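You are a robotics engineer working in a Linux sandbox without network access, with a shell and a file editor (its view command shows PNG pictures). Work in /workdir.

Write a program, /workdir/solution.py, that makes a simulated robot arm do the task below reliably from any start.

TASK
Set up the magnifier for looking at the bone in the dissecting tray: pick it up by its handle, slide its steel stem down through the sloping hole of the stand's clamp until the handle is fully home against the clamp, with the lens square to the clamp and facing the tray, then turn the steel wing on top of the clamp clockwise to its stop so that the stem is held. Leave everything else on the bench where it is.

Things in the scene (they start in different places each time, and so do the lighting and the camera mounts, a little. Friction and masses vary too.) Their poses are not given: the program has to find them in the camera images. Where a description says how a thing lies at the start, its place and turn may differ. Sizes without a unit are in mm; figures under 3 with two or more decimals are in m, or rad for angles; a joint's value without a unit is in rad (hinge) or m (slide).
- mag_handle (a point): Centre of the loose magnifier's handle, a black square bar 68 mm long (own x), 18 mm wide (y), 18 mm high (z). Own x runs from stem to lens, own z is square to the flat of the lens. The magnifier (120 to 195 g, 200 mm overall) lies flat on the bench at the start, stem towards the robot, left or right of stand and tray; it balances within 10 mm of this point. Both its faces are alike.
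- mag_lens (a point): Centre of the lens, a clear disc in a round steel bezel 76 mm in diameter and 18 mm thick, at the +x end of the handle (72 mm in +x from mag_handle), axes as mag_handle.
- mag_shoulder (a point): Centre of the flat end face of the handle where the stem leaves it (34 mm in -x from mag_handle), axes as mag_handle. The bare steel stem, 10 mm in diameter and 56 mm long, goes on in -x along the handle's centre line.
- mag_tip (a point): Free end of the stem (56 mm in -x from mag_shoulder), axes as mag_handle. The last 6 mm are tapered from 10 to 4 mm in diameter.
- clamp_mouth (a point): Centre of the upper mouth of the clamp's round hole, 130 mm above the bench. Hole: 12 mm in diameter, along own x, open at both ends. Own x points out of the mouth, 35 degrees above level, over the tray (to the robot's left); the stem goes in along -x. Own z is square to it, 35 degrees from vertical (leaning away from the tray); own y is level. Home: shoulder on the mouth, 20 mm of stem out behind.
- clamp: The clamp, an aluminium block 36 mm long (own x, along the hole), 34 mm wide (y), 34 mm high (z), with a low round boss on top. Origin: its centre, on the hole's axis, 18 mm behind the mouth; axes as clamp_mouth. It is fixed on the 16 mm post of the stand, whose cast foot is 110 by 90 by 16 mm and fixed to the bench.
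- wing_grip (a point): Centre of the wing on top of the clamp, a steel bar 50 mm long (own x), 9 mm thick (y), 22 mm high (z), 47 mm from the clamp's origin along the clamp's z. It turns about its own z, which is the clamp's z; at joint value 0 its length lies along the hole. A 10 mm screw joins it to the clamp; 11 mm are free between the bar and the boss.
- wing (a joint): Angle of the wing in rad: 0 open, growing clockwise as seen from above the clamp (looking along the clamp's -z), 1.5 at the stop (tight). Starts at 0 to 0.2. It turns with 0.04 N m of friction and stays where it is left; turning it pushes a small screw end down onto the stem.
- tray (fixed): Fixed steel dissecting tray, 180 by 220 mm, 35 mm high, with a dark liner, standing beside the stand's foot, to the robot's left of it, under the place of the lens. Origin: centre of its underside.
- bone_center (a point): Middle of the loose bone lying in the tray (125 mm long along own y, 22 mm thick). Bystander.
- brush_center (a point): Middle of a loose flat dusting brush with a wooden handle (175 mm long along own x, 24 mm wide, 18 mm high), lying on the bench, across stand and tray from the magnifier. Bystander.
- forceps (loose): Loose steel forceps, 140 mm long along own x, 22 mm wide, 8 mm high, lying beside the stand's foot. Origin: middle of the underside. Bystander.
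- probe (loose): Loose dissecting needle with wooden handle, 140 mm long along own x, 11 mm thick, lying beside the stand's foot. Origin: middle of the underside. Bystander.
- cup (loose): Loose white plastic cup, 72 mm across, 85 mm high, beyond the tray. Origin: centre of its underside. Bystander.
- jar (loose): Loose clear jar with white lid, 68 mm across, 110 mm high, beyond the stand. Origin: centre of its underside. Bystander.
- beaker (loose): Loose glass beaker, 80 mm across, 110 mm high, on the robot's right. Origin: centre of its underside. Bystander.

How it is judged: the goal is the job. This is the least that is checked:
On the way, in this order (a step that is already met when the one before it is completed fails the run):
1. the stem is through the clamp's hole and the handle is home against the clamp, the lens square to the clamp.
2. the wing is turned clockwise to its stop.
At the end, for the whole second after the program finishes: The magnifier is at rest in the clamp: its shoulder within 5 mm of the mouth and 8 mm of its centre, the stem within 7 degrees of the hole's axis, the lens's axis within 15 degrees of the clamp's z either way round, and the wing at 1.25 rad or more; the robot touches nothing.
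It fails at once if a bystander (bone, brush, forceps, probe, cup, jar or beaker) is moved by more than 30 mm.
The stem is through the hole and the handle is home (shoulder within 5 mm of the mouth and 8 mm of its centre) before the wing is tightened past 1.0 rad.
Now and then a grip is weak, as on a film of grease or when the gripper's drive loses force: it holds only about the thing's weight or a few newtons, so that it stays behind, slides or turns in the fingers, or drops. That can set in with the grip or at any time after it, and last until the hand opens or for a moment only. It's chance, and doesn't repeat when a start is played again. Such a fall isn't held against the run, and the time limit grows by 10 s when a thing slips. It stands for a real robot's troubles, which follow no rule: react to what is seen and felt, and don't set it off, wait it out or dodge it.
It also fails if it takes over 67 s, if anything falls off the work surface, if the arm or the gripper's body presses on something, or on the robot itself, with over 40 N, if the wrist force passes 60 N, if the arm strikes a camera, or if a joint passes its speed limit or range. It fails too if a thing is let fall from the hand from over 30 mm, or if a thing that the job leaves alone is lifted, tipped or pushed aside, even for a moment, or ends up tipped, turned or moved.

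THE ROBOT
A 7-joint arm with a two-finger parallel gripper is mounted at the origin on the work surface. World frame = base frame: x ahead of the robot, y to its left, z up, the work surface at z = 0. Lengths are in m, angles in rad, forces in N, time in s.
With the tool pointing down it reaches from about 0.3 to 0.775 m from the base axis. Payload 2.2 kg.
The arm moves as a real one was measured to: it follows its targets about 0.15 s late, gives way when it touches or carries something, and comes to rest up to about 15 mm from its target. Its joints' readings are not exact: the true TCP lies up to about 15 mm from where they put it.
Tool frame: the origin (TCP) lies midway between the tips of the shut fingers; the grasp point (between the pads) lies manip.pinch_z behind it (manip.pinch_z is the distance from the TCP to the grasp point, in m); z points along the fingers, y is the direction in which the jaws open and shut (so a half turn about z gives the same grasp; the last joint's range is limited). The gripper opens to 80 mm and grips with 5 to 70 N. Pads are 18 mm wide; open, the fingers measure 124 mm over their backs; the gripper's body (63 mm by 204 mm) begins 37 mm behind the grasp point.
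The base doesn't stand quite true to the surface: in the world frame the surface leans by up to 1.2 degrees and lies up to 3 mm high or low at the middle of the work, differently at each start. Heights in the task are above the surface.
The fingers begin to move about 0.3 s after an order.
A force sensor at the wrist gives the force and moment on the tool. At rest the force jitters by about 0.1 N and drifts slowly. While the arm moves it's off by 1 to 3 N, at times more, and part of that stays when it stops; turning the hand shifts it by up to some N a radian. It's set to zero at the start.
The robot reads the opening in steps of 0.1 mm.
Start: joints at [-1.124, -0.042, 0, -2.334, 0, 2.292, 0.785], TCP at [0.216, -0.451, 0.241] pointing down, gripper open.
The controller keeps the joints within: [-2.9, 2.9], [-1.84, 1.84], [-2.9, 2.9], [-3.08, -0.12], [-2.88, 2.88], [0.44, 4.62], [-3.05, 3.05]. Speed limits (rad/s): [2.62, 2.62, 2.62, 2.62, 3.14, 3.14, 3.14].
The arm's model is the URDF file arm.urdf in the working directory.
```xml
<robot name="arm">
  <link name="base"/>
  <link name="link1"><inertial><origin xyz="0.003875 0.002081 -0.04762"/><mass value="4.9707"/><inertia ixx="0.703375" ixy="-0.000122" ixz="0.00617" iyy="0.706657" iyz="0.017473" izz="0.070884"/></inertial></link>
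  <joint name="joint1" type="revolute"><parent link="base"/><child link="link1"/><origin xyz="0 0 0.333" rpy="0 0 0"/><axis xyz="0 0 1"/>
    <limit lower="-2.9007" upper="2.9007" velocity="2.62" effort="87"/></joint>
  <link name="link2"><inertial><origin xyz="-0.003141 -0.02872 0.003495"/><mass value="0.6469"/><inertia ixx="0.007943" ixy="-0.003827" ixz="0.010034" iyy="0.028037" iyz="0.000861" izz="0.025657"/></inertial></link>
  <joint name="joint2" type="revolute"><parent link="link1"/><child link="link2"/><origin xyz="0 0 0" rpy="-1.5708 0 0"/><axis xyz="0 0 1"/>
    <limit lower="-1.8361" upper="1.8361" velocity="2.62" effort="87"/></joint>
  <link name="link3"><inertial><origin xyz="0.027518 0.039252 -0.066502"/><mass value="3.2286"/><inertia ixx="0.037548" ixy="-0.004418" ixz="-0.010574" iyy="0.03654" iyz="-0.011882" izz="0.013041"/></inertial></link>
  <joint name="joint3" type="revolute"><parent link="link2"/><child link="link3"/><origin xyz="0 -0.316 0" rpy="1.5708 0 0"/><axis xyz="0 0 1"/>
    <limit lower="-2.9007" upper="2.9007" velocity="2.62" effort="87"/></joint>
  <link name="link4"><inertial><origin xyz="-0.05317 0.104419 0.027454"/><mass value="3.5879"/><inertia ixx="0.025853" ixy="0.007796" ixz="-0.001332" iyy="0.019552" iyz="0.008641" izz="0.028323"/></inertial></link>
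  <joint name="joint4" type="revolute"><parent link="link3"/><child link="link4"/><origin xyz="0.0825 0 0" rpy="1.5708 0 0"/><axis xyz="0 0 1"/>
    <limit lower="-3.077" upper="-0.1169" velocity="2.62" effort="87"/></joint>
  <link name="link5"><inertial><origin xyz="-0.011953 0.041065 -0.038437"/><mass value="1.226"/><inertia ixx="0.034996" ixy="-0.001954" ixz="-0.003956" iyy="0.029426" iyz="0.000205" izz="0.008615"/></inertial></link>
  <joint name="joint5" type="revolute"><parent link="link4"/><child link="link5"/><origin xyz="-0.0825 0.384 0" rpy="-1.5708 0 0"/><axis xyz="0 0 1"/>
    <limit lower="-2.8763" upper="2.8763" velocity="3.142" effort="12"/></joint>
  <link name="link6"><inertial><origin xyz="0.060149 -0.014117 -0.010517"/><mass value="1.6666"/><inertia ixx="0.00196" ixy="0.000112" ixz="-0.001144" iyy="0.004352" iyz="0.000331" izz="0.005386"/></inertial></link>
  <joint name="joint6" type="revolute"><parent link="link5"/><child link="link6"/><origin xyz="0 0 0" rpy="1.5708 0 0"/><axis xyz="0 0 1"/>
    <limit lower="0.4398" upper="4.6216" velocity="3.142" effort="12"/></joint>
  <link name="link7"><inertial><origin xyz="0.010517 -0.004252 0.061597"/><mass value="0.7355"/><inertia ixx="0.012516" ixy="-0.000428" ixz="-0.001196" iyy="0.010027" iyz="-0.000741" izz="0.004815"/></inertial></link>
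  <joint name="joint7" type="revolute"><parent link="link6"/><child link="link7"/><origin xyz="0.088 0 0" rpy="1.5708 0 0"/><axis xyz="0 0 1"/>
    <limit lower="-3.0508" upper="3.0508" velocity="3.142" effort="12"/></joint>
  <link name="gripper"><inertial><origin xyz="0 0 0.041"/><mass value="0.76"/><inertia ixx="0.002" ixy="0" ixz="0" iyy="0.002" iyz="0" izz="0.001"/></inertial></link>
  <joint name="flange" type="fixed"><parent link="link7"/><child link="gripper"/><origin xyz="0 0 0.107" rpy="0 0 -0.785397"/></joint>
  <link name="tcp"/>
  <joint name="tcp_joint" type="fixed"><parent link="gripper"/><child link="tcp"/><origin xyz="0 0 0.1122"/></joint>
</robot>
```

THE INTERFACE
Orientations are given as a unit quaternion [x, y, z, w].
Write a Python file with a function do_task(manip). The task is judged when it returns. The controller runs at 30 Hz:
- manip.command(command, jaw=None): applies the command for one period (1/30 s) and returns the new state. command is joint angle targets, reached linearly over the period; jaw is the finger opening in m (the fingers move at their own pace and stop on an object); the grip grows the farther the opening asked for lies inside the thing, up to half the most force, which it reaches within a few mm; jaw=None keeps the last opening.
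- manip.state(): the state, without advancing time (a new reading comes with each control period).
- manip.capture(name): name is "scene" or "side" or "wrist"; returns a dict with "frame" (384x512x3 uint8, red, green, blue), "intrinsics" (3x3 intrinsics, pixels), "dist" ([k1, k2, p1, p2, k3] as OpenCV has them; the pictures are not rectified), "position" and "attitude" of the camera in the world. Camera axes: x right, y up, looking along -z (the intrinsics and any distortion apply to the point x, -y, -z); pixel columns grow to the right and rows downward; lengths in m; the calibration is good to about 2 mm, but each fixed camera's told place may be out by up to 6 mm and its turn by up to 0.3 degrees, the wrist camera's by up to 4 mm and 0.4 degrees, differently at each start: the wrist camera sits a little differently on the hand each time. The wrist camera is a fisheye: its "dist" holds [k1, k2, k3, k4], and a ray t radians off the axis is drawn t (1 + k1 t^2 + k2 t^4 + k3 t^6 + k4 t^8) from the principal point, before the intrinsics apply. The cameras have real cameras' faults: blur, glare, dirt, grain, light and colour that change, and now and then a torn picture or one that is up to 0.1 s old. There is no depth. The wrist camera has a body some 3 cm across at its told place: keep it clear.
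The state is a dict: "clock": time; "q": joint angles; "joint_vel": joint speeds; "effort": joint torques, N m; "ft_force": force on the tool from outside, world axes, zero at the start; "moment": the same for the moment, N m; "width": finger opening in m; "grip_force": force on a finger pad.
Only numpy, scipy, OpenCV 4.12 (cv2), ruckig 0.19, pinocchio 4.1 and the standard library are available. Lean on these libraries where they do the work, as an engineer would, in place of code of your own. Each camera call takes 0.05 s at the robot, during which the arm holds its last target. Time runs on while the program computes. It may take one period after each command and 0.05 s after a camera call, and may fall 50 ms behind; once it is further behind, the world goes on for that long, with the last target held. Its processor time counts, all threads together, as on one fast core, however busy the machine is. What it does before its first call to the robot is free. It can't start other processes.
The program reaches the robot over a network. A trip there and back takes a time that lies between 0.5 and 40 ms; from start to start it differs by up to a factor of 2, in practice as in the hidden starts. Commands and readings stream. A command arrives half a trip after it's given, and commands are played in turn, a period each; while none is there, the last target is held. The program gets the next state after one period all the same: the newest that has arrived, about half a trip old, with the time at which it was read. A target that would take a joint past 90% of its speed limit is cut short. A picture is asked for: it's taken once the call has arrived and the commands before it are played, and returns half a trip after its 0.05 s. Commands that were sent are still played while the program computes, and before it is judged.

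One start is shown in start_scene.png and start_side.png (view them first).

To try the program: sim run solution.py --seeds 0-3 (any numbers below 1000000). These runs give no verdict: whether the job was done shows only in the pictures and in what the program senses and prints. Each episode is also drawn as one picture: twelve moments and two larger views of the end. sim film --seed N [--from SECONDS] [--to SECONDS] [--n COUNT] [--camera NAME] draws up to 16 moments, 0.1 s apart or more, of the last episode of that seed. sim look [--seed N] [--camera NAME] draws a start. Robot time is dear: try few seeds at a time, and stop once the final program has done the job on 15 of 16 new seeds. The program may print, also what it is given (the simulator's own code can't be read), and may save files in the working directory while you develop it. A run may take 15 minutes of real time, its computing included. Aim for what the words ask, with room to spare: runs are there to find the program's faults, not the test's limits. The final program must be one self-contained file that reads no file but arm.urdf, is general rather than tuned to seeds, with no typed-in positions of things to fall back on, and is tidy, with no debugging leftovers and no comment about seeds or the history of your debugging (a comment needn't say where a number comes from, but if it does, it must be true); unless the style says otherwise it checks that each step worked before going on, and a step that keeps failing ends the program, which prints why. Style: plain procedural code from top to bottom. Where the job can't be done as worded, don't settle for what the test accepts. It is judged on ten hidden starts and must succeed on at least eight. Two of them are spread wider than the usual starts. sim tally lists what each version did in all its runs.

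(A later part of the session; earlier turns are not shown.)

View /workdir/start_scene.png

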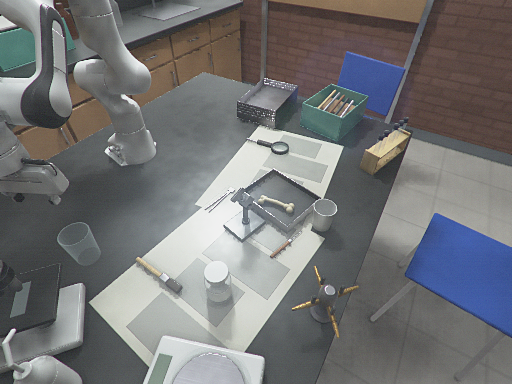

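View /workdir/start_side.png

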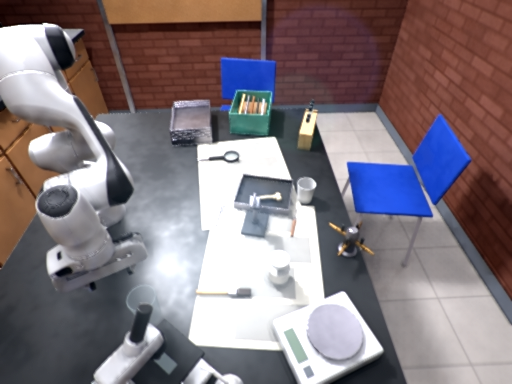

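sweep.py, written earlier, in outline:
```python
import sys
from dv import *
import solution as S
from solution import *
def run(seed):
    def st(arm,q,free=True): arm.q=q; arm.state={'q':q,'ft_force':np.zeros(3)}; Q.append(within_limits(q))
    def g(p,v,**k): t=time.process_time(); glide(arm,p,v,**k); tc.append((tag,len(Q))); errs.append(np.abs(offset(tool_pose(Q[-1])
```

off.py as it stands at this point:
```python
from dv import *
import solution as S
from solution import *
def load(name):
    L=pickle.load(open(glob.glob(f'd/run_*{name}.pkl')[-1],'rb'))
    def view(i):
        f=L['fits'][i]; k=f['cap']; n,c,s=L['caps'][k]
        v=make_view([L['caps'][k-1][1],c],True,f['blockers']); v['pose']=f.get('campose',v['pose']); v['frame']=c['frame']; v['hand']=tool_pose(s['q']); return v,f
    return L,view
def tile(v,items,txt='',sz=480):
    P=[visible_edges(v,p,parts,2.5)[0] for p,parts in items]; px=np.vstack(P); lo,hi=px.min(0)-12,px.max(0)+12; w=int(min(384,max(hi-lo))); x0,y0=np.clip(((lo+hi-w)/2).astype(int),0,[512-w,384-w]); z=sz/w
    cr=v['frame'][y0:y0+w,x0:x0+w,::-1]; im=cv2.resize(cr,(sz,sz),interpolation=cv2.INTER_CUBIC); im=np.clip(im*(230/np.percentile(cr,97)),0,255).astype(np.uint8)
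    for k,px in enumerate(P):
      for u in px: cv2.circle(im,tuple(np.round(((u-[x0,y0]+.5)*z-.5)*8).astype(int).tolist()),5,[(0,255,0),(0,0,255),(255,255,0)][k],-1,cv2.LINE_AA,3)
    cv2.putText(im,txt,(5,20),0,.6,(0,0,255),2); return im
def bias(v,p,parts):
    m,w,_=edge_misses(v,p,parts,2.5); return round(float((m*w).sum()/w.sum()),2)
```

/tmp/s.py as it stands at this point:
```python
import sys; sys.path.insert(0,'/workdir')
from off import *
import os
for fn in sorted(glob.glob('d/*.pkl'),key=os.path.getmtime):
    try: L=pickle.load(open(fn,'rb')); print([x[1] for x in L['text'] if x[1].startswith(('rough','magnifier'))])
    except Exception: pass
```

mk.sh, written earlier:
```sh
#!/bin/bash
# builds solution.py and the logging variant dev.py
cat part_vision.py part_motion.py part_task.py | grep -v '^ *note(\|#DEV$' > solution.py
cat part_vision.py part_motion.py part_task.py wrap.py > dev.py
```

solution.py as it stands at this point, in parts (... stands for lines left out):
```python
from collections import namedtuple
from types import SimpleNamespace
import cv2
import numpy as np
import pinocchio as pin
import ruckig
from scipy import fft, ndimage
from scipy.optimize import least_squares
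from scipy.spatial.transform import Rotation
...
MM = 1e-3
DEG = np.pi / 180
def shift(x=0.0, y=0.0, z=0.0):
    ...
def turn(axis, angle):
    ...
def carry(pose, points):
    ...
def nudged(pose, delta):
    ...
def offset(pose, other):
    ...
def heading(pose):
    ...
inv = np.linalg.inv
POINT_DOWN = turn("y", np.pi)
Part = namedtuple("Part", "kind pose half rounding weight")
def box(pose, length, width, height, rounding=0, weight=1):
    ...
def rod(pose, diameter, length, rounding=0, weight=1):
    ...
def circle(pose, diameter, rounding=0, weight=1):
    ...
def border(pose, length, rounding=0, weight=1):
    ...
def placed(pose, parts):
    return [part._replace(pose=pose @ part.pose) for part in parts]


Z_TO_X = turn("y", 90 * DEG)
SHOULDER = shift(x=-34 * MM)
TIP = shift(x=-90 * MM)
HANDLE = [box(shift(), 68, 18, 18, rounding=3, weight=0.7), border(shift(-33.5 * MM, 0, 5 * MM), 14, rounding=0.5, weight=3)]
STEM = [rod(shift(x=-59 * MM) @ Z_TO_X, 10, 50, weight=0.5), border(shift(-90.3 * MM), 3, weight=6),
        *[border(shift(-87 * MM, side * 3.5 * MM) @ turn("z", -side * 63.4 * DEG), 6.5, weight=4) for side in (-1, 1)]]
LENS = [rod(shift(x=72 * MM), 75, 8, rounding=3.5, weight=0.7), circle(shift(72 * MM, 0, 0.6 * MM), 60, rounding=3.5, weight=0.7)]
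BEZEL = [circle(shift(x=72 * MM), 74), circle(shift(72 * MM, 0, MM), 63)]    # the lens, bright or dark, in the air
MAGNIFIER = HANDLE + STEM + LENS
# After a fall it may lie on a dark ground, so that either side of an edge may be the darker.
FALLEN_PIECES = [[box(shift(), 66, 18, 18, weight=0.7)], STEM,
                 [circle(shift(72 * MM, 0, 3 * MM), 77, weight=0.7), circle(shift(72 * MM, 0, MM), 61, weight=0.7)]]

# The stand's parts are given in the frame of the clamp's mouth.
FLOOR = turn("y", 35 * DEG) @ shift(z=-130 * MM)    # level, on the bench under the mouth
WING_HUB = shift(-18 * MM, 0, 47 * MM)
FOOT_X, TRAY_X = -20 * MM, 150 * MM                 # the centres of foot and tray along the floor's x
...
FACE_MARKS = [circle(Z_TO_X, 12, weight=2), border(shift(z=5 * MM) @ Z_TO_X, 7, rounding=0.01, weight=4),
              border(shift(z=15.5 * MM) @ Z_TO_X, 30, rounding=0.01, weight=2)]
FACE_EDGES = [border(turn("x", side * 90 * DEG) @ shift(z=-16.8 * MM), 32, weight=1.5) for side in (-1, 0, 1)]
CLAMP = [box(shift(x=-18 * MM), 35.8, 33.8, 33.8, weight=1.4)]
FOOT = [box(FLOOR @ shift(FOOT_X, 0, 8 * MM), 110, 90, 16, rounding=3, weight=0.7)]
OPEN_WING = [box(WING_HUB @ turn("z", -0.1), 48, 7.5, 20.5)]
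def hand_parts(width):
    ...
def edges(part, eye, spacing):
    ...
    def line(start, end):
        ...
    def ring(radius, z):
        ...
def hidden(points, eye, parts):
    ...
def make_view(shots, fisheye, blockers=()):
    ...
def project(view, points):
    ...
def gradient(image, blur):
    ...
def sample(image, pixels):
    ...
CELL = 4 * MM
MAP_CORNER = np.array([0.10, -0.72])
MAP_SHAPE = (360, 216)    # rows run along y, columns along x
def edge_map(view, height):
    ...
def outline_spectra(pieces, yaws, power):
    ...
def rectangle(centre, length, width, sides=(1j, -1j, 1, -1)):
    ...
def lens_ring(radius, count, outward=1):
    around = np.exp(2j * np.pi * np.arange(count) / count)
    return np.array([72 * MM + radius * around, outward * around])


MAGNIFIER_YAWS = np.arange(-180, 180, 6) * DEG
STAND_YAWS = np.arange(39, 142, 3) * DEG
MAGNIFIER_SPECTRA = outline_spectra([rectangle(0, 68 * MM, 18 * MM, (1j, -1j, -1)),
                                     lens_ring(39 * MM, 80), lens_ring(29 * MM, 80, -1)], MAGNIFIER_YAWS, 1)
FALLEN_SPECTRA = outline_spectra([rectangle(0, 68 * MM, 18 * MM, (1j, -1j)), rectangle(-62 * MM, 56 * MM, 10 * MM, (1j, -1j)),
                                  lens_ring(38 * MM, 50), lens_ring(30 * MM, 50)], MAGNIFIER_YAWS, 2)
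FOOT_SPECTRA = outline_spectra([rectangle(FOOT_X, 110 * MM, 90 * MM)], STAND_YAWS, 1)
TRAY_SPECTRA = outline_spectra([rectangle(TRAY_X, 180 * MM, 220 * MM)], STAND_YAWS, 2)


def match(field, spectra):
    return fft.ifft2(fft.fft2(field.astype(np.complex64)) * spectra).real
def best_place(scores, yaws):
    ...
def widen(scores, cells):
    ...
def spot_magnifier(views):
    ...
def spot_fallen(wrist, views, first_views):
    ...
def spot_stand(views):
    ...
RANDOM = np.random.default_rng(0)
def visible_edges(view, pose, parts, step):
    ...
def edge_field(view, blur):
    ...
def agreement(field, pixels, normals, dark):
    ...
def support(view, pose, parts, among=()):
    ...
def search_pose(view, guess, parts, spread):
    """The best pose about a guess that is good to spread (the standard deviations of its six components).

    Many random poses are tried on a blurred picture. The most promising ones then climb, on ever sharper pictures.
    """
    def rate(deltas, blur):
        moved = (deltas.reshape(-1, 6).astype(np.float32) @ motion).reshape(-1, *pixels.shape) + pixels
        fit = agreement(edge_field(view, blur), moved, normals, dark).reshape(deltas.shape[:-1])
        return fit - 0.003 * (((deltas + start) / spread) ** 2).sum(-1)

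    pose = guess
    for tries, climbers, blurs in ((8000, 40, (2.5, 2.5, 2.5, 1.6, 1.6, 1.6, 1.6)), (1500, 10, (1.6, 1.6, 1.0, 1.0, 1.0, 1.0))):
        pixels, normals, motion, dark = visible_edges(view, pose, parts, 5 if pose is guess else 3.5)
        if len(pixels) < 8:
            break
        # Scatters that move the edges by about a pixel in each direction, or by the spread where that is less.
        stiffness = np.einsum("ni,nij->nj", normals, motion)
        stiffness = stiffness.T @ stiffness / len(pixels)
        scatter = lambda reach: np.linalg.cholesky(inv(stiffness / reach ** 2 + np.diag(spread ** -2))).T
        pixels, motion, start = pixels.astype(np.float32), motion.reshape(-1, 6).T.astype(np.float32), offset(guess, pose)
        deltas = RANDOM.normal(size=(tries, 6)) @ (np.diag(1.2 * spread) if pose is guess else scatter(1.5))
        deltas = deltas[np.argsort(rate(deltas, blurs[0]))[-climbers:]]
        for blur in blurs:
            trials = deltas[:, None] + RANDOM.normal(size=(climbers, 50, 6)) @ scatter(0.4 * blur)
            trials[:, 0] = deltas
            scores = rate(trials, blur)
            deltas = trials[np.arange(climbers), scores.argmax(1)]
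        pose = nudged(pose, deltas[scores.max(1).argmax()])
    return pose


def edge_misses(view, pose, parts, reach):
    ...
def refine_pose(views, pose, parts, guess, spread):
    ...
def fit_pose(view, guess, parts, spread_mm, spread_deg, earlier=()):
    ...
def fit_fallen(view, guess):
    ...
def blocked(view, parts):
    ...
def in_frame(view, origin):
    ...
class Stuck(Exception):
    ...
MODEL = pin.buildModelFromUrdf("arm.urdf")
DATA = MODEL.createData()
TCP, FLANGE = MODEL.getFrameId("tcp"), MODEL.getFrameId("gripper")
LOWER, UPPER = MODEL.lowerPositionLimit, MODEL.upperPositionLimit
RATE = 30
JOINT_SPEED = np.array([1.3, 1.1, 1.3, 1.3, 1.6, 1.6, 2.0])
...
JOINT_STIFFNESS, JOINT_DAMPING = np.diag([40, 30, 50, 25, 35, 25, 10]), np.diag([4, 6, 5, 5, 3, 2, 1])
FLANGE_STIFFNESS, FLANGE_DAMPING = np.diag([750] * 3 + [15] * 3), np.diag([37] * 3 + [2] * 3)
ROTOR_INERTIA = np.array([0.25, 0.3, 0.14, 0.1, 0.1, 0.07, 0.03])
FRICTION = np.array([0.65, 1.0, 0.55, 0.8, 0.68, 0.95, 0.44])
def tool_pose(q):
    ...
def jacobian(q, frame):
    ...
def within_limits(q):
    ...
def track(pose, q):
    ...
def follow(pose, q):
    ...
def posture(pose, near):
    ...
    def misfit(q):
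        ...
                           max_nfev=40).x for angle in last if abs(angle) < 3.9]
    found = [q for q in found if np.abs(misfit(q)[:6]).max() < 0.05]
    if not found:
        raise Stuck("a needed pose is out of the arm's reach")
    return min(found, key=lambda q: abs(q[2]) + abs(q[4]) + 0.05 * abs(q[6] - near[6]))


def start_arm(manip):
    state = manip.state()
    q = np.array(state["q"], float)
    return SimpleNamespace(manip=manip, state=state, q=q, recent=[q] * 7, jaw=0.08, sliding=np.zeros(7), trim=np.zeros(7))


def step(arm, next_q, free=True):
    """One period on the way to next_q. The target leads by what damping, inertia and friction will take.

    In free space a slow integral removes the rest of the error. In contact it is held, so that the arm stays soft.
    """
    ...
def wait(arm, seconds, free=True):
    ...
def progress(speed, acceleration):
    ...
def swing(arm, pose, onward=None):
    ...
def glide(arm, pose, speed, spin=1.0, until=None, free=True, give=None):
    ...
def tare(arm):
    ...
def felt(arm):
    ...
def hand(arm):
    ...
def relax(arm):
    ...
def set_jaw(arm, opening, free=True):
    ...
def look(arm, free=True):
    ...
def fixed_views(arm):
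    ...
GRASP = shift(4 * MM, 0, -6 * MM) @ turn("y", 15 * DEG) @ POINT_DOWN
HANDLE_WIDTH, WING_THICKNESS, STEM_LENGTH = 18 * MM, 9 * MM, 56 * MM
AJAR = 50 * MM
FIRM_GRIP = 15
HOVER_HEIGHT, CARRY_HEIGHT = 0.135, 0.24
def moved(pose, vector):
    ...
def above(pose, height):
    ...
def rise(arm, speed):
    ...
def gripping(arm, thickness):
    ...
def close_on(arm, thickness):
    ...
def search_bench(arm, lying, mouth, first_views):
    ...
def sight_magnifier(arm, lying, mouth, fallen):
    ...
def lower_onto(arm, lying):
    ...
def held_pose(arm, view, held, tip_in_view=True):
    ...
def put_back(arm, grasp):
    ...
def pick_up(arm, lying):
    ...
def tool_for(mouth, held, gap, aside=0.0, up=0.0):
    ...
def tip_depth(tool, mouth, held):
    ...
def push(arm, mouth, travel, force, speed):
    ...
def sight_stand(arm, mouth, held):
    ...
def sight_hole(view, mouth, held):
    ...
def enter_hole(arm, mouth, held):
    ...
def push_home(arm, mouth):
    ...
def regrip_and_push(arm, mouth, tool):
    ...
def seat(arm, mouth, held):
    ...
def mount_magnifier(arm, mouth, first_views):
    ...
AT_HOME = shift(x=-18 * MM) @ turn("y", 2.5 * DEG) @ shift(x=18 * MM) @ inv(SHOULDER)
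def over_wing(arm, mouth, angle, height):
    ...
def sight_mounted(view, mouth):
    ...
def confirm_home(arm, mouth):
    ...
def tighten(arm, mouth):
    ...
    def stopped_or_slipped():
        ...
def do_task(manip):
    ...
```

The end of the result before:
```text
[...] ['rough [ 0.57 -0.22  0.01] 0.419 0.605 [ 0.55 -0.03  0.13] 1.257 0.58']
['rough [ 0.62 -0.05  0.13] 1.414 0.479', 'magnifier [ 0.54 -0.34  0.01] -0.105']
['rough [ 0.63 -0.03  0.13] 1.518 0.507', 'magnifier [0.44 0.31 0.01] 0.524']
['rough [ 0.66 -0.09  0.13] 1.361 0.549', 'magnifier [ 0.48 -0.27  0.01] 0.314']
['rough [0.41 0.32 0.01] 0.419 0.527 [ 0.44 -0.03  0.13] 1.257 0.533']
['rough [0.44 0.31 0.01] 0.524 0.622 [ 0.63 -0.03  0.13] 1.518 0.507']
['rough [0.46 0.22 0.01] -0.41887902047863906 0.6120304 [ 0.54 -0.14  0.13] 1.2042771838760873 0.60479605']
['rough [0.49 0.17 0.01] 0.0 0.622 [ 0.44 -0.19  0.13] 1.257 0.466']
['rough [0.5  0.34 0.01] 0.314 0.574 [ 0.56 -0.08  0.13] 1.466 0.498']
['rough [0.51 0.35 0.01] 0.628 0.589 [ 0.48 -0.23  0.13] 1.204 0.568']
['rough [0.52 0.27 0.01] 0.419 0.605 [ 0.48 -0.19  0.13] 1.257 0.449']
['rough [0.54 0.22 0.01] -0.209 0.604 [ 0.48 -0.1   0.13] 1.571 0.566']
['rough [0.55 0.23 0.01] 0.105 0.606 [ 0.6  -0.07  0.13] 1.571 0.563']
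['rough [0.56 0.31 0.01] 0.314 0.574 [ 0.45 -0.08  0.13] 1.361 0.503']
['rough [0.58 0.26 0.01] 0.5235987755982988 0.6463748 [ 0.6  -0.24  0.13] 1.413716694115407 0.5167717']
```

```bash
cd /workdir && cat > reach.py <<'E'
from sweep import *
def one(a):
    x,y,hd=a; Q=[]
    def st(arm,q,free=True): arm.q=q; arm.state={'q':q,'ft_force':np.zeros(3)}; Q.append(within_limits(q))
    S.step=st; q0=np.array([-1.124,-0.042,0,-2.334,0,2.292,0.785]); arm=SimpleNamespace(q=q0,state={'q':q0},manip=SimpleNamespace(pinch_z=.0088))
    m=shift(x,y)@turn('z',hd)@inv(FLOOR); h=inv(GRASP); ly=shift(.5,.3,.009); g=lambda p,v,**k: glide(arm,p,v,**k)
    try:
        tag='t'; swing(arm,above(ly@GRASP,.24),ly@GRASP)
        tag='A'; swing(arm,tool_for(m,h,.06,.1,.07),tool_for(m,h,-.02)); tag='B'; g(tool_for(m,h,.015),.15); g(tool_for(m,h,-.08),.035); tag='u'; g(moved(tool_for(m,h,-.056),.1*m[:3,2]),.2)
        tag='W'; swing(arm,moved(over_wing(arm,m,.1,.06),.06*m[:3,1]),over_wing(arm,m,.8,0)); tag='w'; g(over_wing(arm,m,.1,.035),.15); g(over_wing(arm,m,.1,.002),.12); tag='T'; g(over_wing(arm,m,1.8,.002),.1,spin=.8); tag='r'; g(over_wing(arm,m,1.5,.06),.15)
    except Stuck: return tag+'    '
    return f'{np.array(Q)[:,3].max():5.2f}'
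if __name__=='__main__':
  from multiprocessing import Pool
  xs=np.arange(.58,.76,.02); ys=np.arange(-.32,.05,.04)
  for hd in (1.15,1.4,1.65):
    R=np.array(Pool(4).map(one,[(x,y,hd) for y in ys for x in xs])).reshape(len(ys),-1); print(hd,xs)
    for y,r in zip(ys,R): print(f'{y:5.2f}',' '.join(r))
E
OMP_NUM_THREADS=1 python3 reach.py
```

```text
1.15 [0.58 0.6  0.62 0.64 0.66 0.68 0.7  0.72 0.74 0.76]
-0.32 -1.49 -1.41 -1.32 -1.22 -1.10 -0.96 -0.75 w     A     A    
-0.28 -1.63 -1.56 -1.48 -1.39 -1.30 -1.19 -1.06 -0.89 -0.54 A    
-0.24 -1.76 -1.69 -1.61 -1.53 -1.45 -1.35 -1.24 -1.12 -0.96 -0.72
-0.20 -1.79 -1.79 -1.73 -1.65 -1.57 -1.48 -1.38 -1.25 -1.09 -0.89
-0.16 -1.79 -1.79 -1.79 -1.74 -1.64 -1.54 -1.43 -1.31 -1.17 -0.99
-0.12 -1.79 -1.79 -1.79 -1.77 -1.68 -1.58 -1.47 -1.36 -1.22 -1.05
-0.08 -1.79 -1.79 -1.79 -1.79 -1.70 -1.61 -1.50 -1.38 -1.25 -1.09
-0.04 -1.79 -1.79 -1.79 -1.79 -1.72 -1.62 -1.51 -1.40 -1.27 -1.11
-0.00 -1.79 -1.79 -1.79 -1.79 -1.72 -1.62 -1.52 -1.40 -1.27 -1.11
 0.04 -1.79 -1.79 -1.79 -1.79 -1.71 -1.61 -1.50 -1.39 -1.25 -1.09
1.4 [0.58 0.6  0.62 0.64 0.66 0.68 0.7  0.72 0.74 0.76]
-0.32 -1.19 -1.07 -0.92 -0.69 w     W     u     u     A     A    
-0.28 -1.38 -1.28 -1.17 -1.04 -0.87 -0.45 w     W     u     A    
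-0.24 -1.53 -1.44 -1.35 -1.24 -1.11 -0.96 -0.73 w     W     u    
-0.20 -1.65 -1.57 -1.48 -1.39 -1.28 -1.16 -1.01 -0.81 r     u    
-0.16 -1.76 -1.68 -1.60 -1.51 -1.42 -1.31 -1.19 -1.04 -0.84 r    
-0.12 -1.79 -1.78 -1.70 -1.61 -1.52 -1.42 -1.32 -1.19 -1.04 -0.83
-0.08 -1.79 -1.79 -1.78 -1.70 -1.61 -1.52 -1.42 -1.30 -1.17 -1.01
-0.04 -1.79 -1.79 -1.79 -1.77 -1.69 -1.60 -1.50 -1.39 -1.27 -1.13
-0.00 -1.79 -1.79 -1.79 -1.79 -1.74 -1.64 -1.54 -1.43 -1.30 -1.15
 0.04 -1.79 -1.79 -1.79 -1.79 -1.73 -1.63 -1.53 -1.41 -1.28 -1.13
1.65 [0.58 0.6  0.62 0.64 0.66 0.68 0.7  0.72 0.74 0.76]
-0.32 -0.73 r     w     W     W     u     u     B     A     A    
-0.28 -1.06 -0.90 -0.61 w     W     W     u     u     B     A    
-0.24 -1.26 -1.14 -1.00 -0.79 r     w     W     u     u     B    
-0.20 -1.41 -1.31 -1.19 -1.05 -0.87 r     w     W     u     B    
-0.16 -1.54 -1.44 -1.34 -1.22 -1.08 -0.90 -0.52 w     W     u    
-0.12 -1.64 -1.55 -1.46 -1.35 -1.23 -1.09 -0.90 -0.48 w     W    
-0.08 -1.73 -1.64 -1.55 -1.45 -1.34 -1.22 -1.07 -0.87 r     W    
-0.04 -1.79 -1.72 -1.63 -1.54 -1.43 -1.32 -1.19 -1.03 -0.80 w    
-0.00 -1.79 -1.78 -1.69 -1.60 -1.50 -1.40 -1.28 -1.13 -0.95 -0.64
 0.04 -1.79 -1.79 -1.75 -1.66 -1.56 -1.46 -1.34 -1.21 -1.05 -0.83
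```

```bash
cd /workdir && ls d | head -50; cat > /tmp/s.py <<'E'
import sys; sys.path.insert(0,'/workdir')
from off import *
import os
seen={}; ims=[]
for fn in sorted(glob.glob('d/*.pkl'),key=os.path.getmtime):
    try: L=pickle.load(open(fn,'rb')); C=L['caps']
    except Exception as e: continue
    if len(C)<4 or C[0][0]!='scene': continue
    key=tuple(np.round(C[0][1]['position'],5))
    if key in seen: continue
    seen[key]=1
    cs=[next(c[1] for c in C if c[0]==n) for n in ('scene','side')]; vs=[make_view([c],False) for c in cs]
    p=spot_magnifier(vs); right=p[1,3]<0; h=.11 if right else .085
    u,w=np.mgrid[.3:-.3:300j,.3:-.3:300j]
    pts=carry(p,np.c_[u.ravel(),w.ravel(),0*u.ravel()]); pts[:,2]=h
    im=np.mean([sample(c['frame'][:,:,::-1].copy(),project(v,pts)[0].reshape(300,300,2)) for c,v in zip(cs,vs)],0).astype(np.uint8)
    f=lambda x,y:(int(150-y*500),int(150-x*500))
    cv2.rectangle(im,f(.062,.102),f(-.02,-.102),(0,0,255),1); cv2.line(im,f(.11,0),f(-.09,0),(0,255,0),1)
    ims.append(im)
print(len(ims)); grid(ims,6,'m1.png')
E
OMP_NUM_THREADS=1 python3 /tmp/s.py
```

View /workdir/m1.png

```text
ex1_1799221137.pkl
ex3.pkl
fix_1799221666.811.pkl
fix_1799221667.315.pkl
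fix_1799221667.852.pkl
fix_1799221668.749.pkl
fix_1799221674.264.pkl
fix_1799221674.652.pkl
fix_1799221675.956.pkl
fix_1799221677.796.pkl
fix_1799221683.416.pkl
fix_1799221683.454.pkl
fix_1799221684.445.pkl
fix_1799221687.202.pkl
fix_1799221691.965.pkl
fix_1799221692.071.pkl
fix_1799221693.299.pkl
fix_1799221695.390.pkl
run_21949_5125.pkl
run_22324_6939.pkl
run_22348_7661.pkl
run_22348_8006.pkl
run_22348_9947.pkl
run_22941_5830.pkl
run_22941_6544.pkl
run_22978_9783.pkl
run_22979_3595.pkl
run_22994_1210.pkl
run_22996_7807.pkl
run_23438_2509.pkl
run_23439_6086.pkl
run_23441_4265.pkl
run_23499_6486.pkl
run_23556_3621.pkl
run_24233_3621.pkl
run_24234_3856.pkl
run_24268_5834.pkl
run_24347_0659.pkl
run_24776_0659.pkl
run_24846_2552.pkl
run_24973_0977.pkl
run_25060_4970.pkl
run_25205_9786.pkl
run_25365_5234.pkl
24
```

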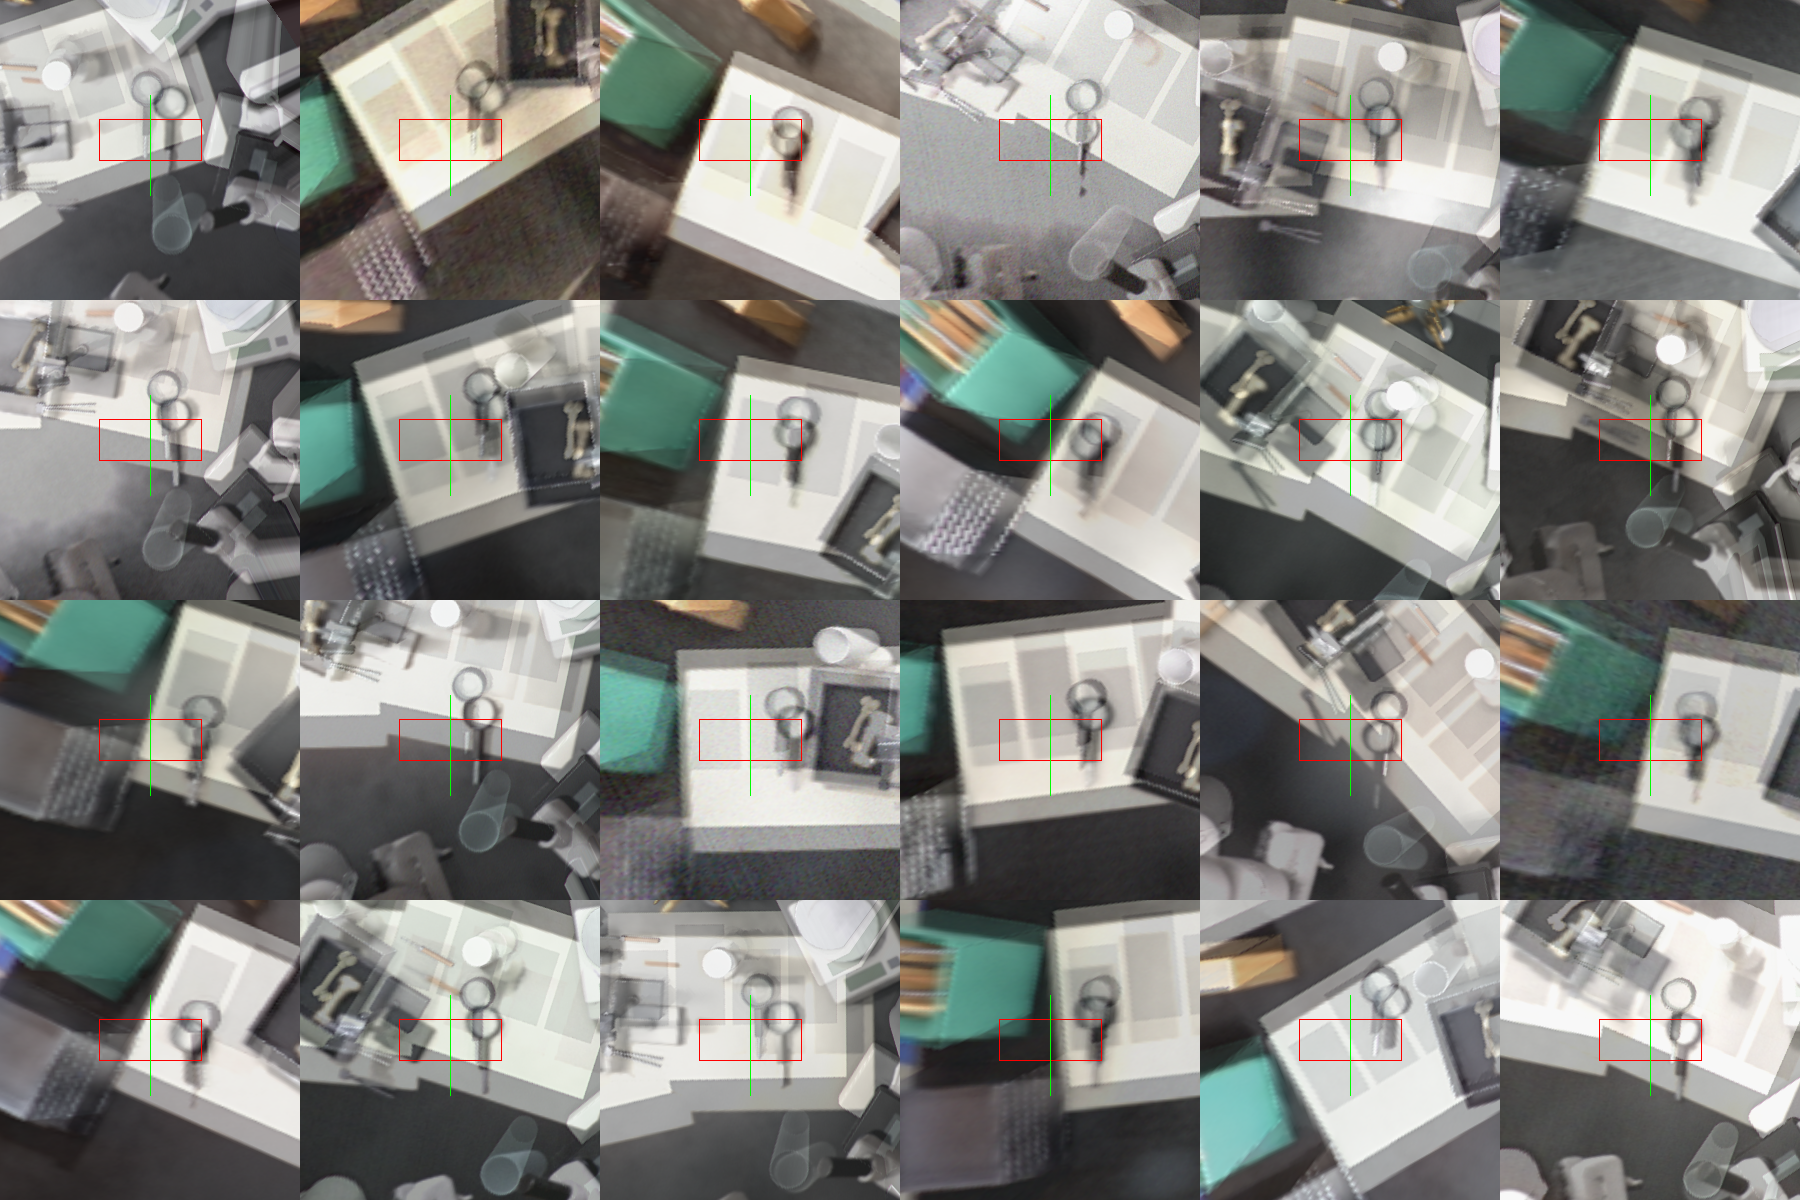

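```bash
cd /workdir && python3 - <<'E'
v=open('part_vision.py').read()
v='''"""Put the magnifier into the stand's clamp and tighten the wing.

The fixed cameras give the rough places of magnifier and stand. The wrist camera then measures each from close by,
by fitting its known shape to the edges in the picture. The stem goes in and the wing is turned by feel.
The job itself is in the last three sections; do_task at the end lists its steps.
"""
'''+v
v=v.replace('''LENS = [rod(shift(x=72 * MM), 75, 8, rounding=3.5, weight=0.7), circle(shift(72 * MM, 0, 0.6 * MM), 60, rounding=3.5, weight=0.7)]''',
'''LENS = [rod(shift(x=72 * MM), 75, 8, rounding=3.5, weight=0.7),
        circle(shift(72 * MM, 0, 0.6 * MM), 60, rounding=3.5, weight=0.7)]''')
v=v.replace('''HANDLE = [box(shift(), 68, 18, 18, rounding=3, weight=0.7), border(''','''HANDLE = [box(shift(), 68, 18, 18, rounding=3, weight=0.7),
          border(''')
v=v.replace('''FALLEN_SPECTRA = outline_spectra([rectangle(0, 68 * MM, 18 * MM, (1j, -1j)), rectangle(''','''FALLEN_SPECTRA = outline_spectra([rectangle(0, 68 * MM, 18 * MM, (1j, -1j)),
                                  rectangle(''')
v=v.replace('''    pose = guess
    for tries, climbers, blurs in ((8000, 40, (2.5, 2.5, 2.5, 1.6, 1.6, 1.6, 1.6)), (1500, 10, (1.6, 1.6, 1.0, 1.0, 1.0, 1.0))):''','''    def scatter(reach):
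        """Spreads random deltas so that they move the edges by about reach pixels, or by the spread if that is less."""
        return np.linalg.cholesky(inv(stiffness / reach ** 2 + np.diag(spread ** -2))).T

    pose = guess
    for tries, climbers, blurs in ((8000, 40, [2.5] * 3 + [1.6] * 4), (1500, 10, [1.6] * 2 + [1.0] * 4)):''')
v=v.replace('''        # Scatters that move the edges by about a pixel in each direction, or by the spread where that is less.
''','').replace('''        scatter = lambda reach: np.linalg.cholesky(inv(stiffness / reach ** 2 + np.diag(spread ** -2))).T
''','')
open('part_vision.py','w').write(v)
m=open('part_motion.py').read()
m=m.replace('''def start_arm(manip):
    state = manip.state()
    q = np.array(state["q"], float)
    return SimpleNamespace(manip=manip, state=state, q=q, recent=[q] * 7, jaw=0.08, sliding=np.zeros(7), trim=np.zeros(7))''','''def start_arm(manip):
    """What is kept from period to period: the last reading, the planned joint angles and opening, the servo's state."""
    state = manip.state()
    q = np.array(state["q"], float)
    return SimpleNamespace(manip=manip, state=state, q=q, jaw=0.08, recent=[q] * 7, sliding=np.zeros(7), trim=np.zeros(7),
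                           rest_force=np.zeros(3), rest_moment=np.zeros(3), held_views=[])''')
open('part_motion.py','w').write(m)
E
./mk.sh; python3 -m pyflakes solution.py; awk 'length>125' solution.py; grep -n -i 'seed\|debug\|DEV\|note(' solution.py; python3 - <<'E'
import re,ast
s=open('/workdir/solution.py').read(); t=ast.parse(s)
names=[n.name for n in t.body if isinstance(n,(ast.FunctionDef,ast.ClassDef))]+[x.id for n in t.body if isinstance(n,ast.Assign) for tt in n.targets for x in ast.walk(tt) if isinstance(x,ast.Name)]
print([n for n in names if len(re.findall(r'\b'+n+r'\b',s))<2], len(s.splitlines()))
E
cp solution.py final_v1.py; sim run solution.py --seeds 100-103
```

```text
386:    """The best pose about a guess that is good to spread (the standard deviations of its six components).
[] 1043
seed 100: ran (35.01 s, 1.22 s of it while the program computed)
  peaks (forces smoothed over 0.04 s; joint_speed as a share of its limit): {'wrist_N': 16.1, 'joint_speed': 0.64}
  printed:
    The magnifier is home and the wing is tight.
seed 101: ran (42.13 s, 1.2 s of it while the program computed)
  peaks (forces smoothed over 0.04 s; joint_speed as a share of its limit): {'wrist_N': 16.43, 'joint_speed': 0.64}
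  printed:
    The magnifier didn't come up properly.
    The magnifier is home and the wing is tight.
seed 102: ran (34.91 s, 1.21 s of it while the program computed)
  peaks (forces smoothed over 0.04 s; joint_speed as a share of its limit): {'wrist_N': 15.71, 'joint_speed': 0.64}
  printed:
    The magnifier is home and the wing is tight.
seed 103: ran (35.13 s, 1.14 s of it while the program computed)
  peaks (forces smoothed over 0.04 s; joint_speed as a share of its limit): {'wrist_N': 16.42, 'joint_speed': 0.64}
  printed:
    The magnifier is home and the wing is tight.
seed 100 drawn, picture: /workdir/pics/film_51_100.png
seed 101 drawn, picture: /workdir/pics/film_51_101.png
seed 102 drawn, picture: /workdir/pics/film_51_102.png
seed 103 drawn, picture: /workdir/pics/film_51_103.png
4 run
```

View /workdir/pics/film_51_101.png

```bash
cd /workdir && cat > ends.py <<'E'
import sys,glob,cv2,numpy as np,os
ims=[]
for s in sys.argv[1:]:
    f=max(glob.glob(f'pics/film_*_{s}.png'),key=os.path.getmtime); im=cv2.imread(f)[675:]
    side=cv2.resize(im[90:330,800:1060],(488,450),interpolation=cv2.INTER_CUBIC); t=np.hstack([im[:,100:500],side]); cv2.putText(t,s,(5,40),0,1,(0,0,255),2); ims.append(t)
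while len(ims)%2: ims.append(ims[0]*0)
cv2.imwrite('m1.png',np.vstack([np.hstack(ims[i:i+2]) for i in range(0,len(ims),2)]))
E
python3 ends.py 100 101 102 103; sim film --seed 101 --from 7 --to 14.5 --n 16 --camera wrist; sim tally | tail -2
```

View /workdir/m1.png

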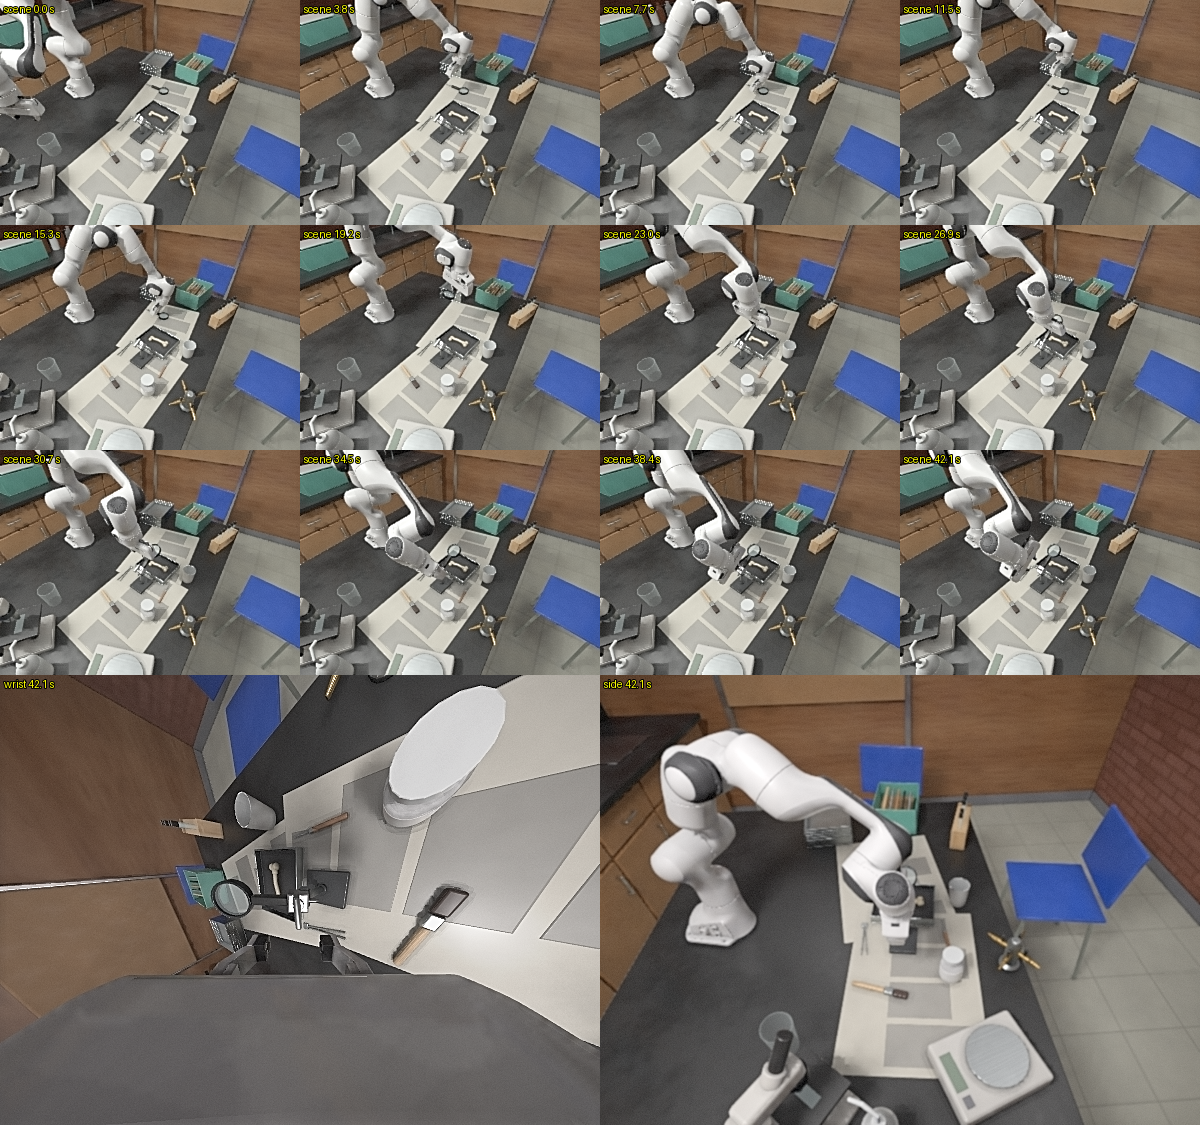

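```text
picture: /workdir/pics/part_1_101.png
version 16, inj_h.py: 1 runs, on seeds 27; peak wrist force 16 N, highest fall 5 mm, largest shift of a thing to be left alone 0 mm
version 17, solution.py as it stands: 4 runs, on seeds 100-103; peak wrist force 16 N, highest fall 1 mm, largest shift of a thing to be left alone 0 mm
```

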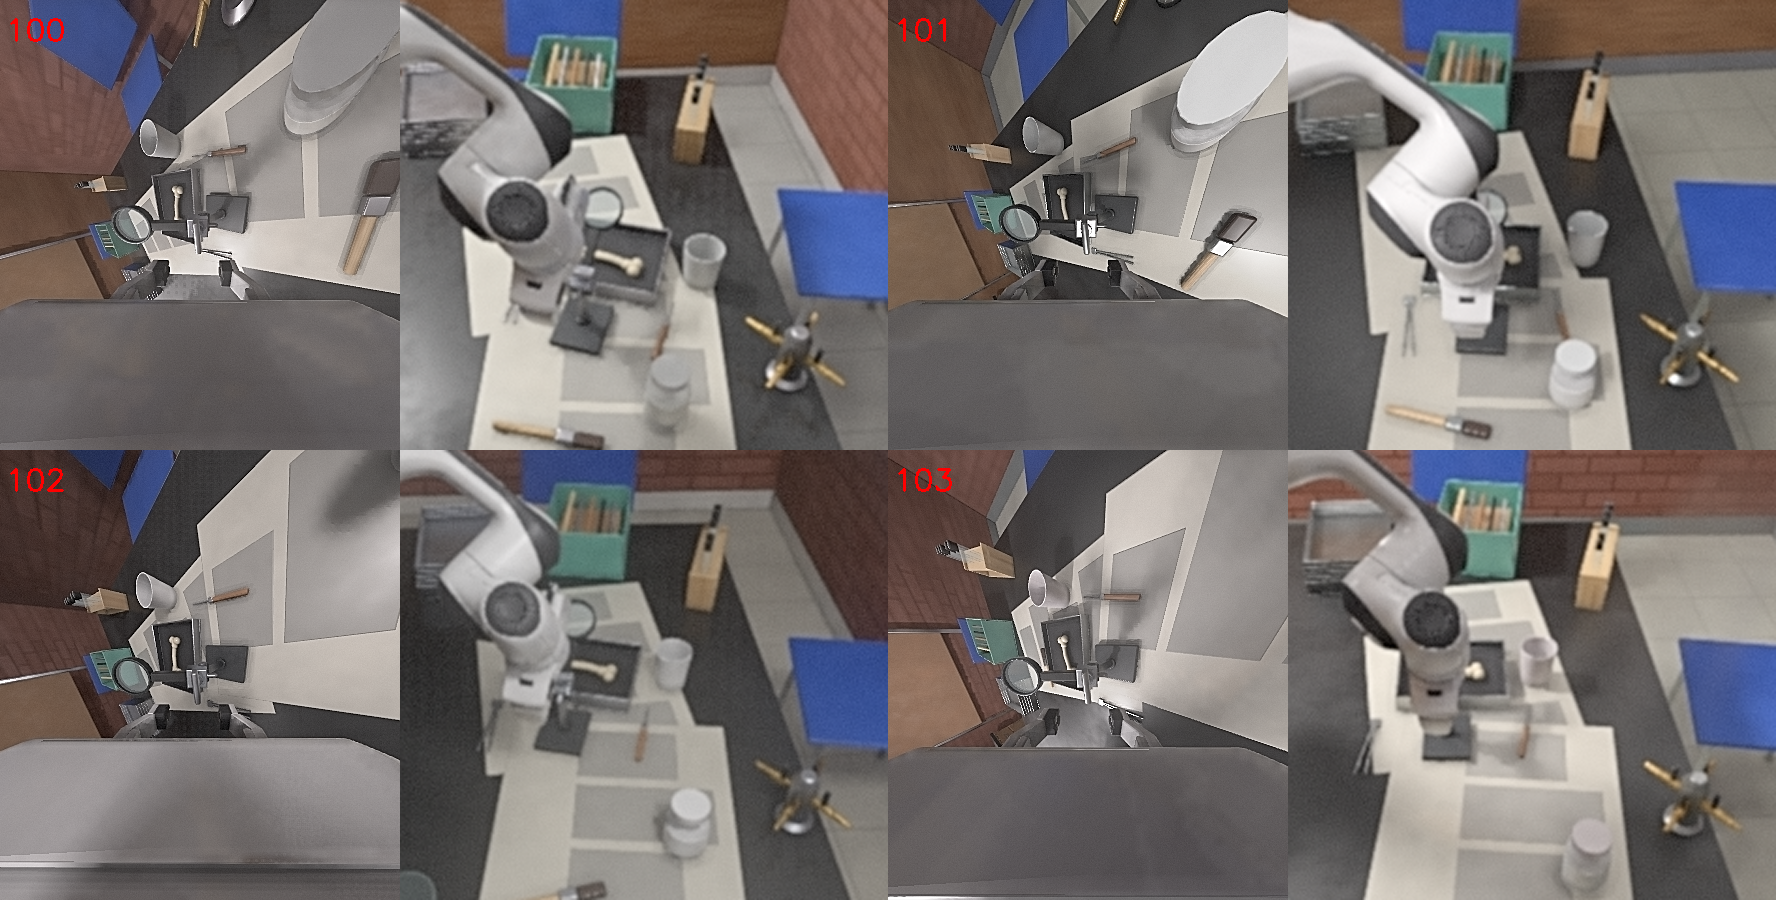

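View /workdir/pics/part_1_101.png

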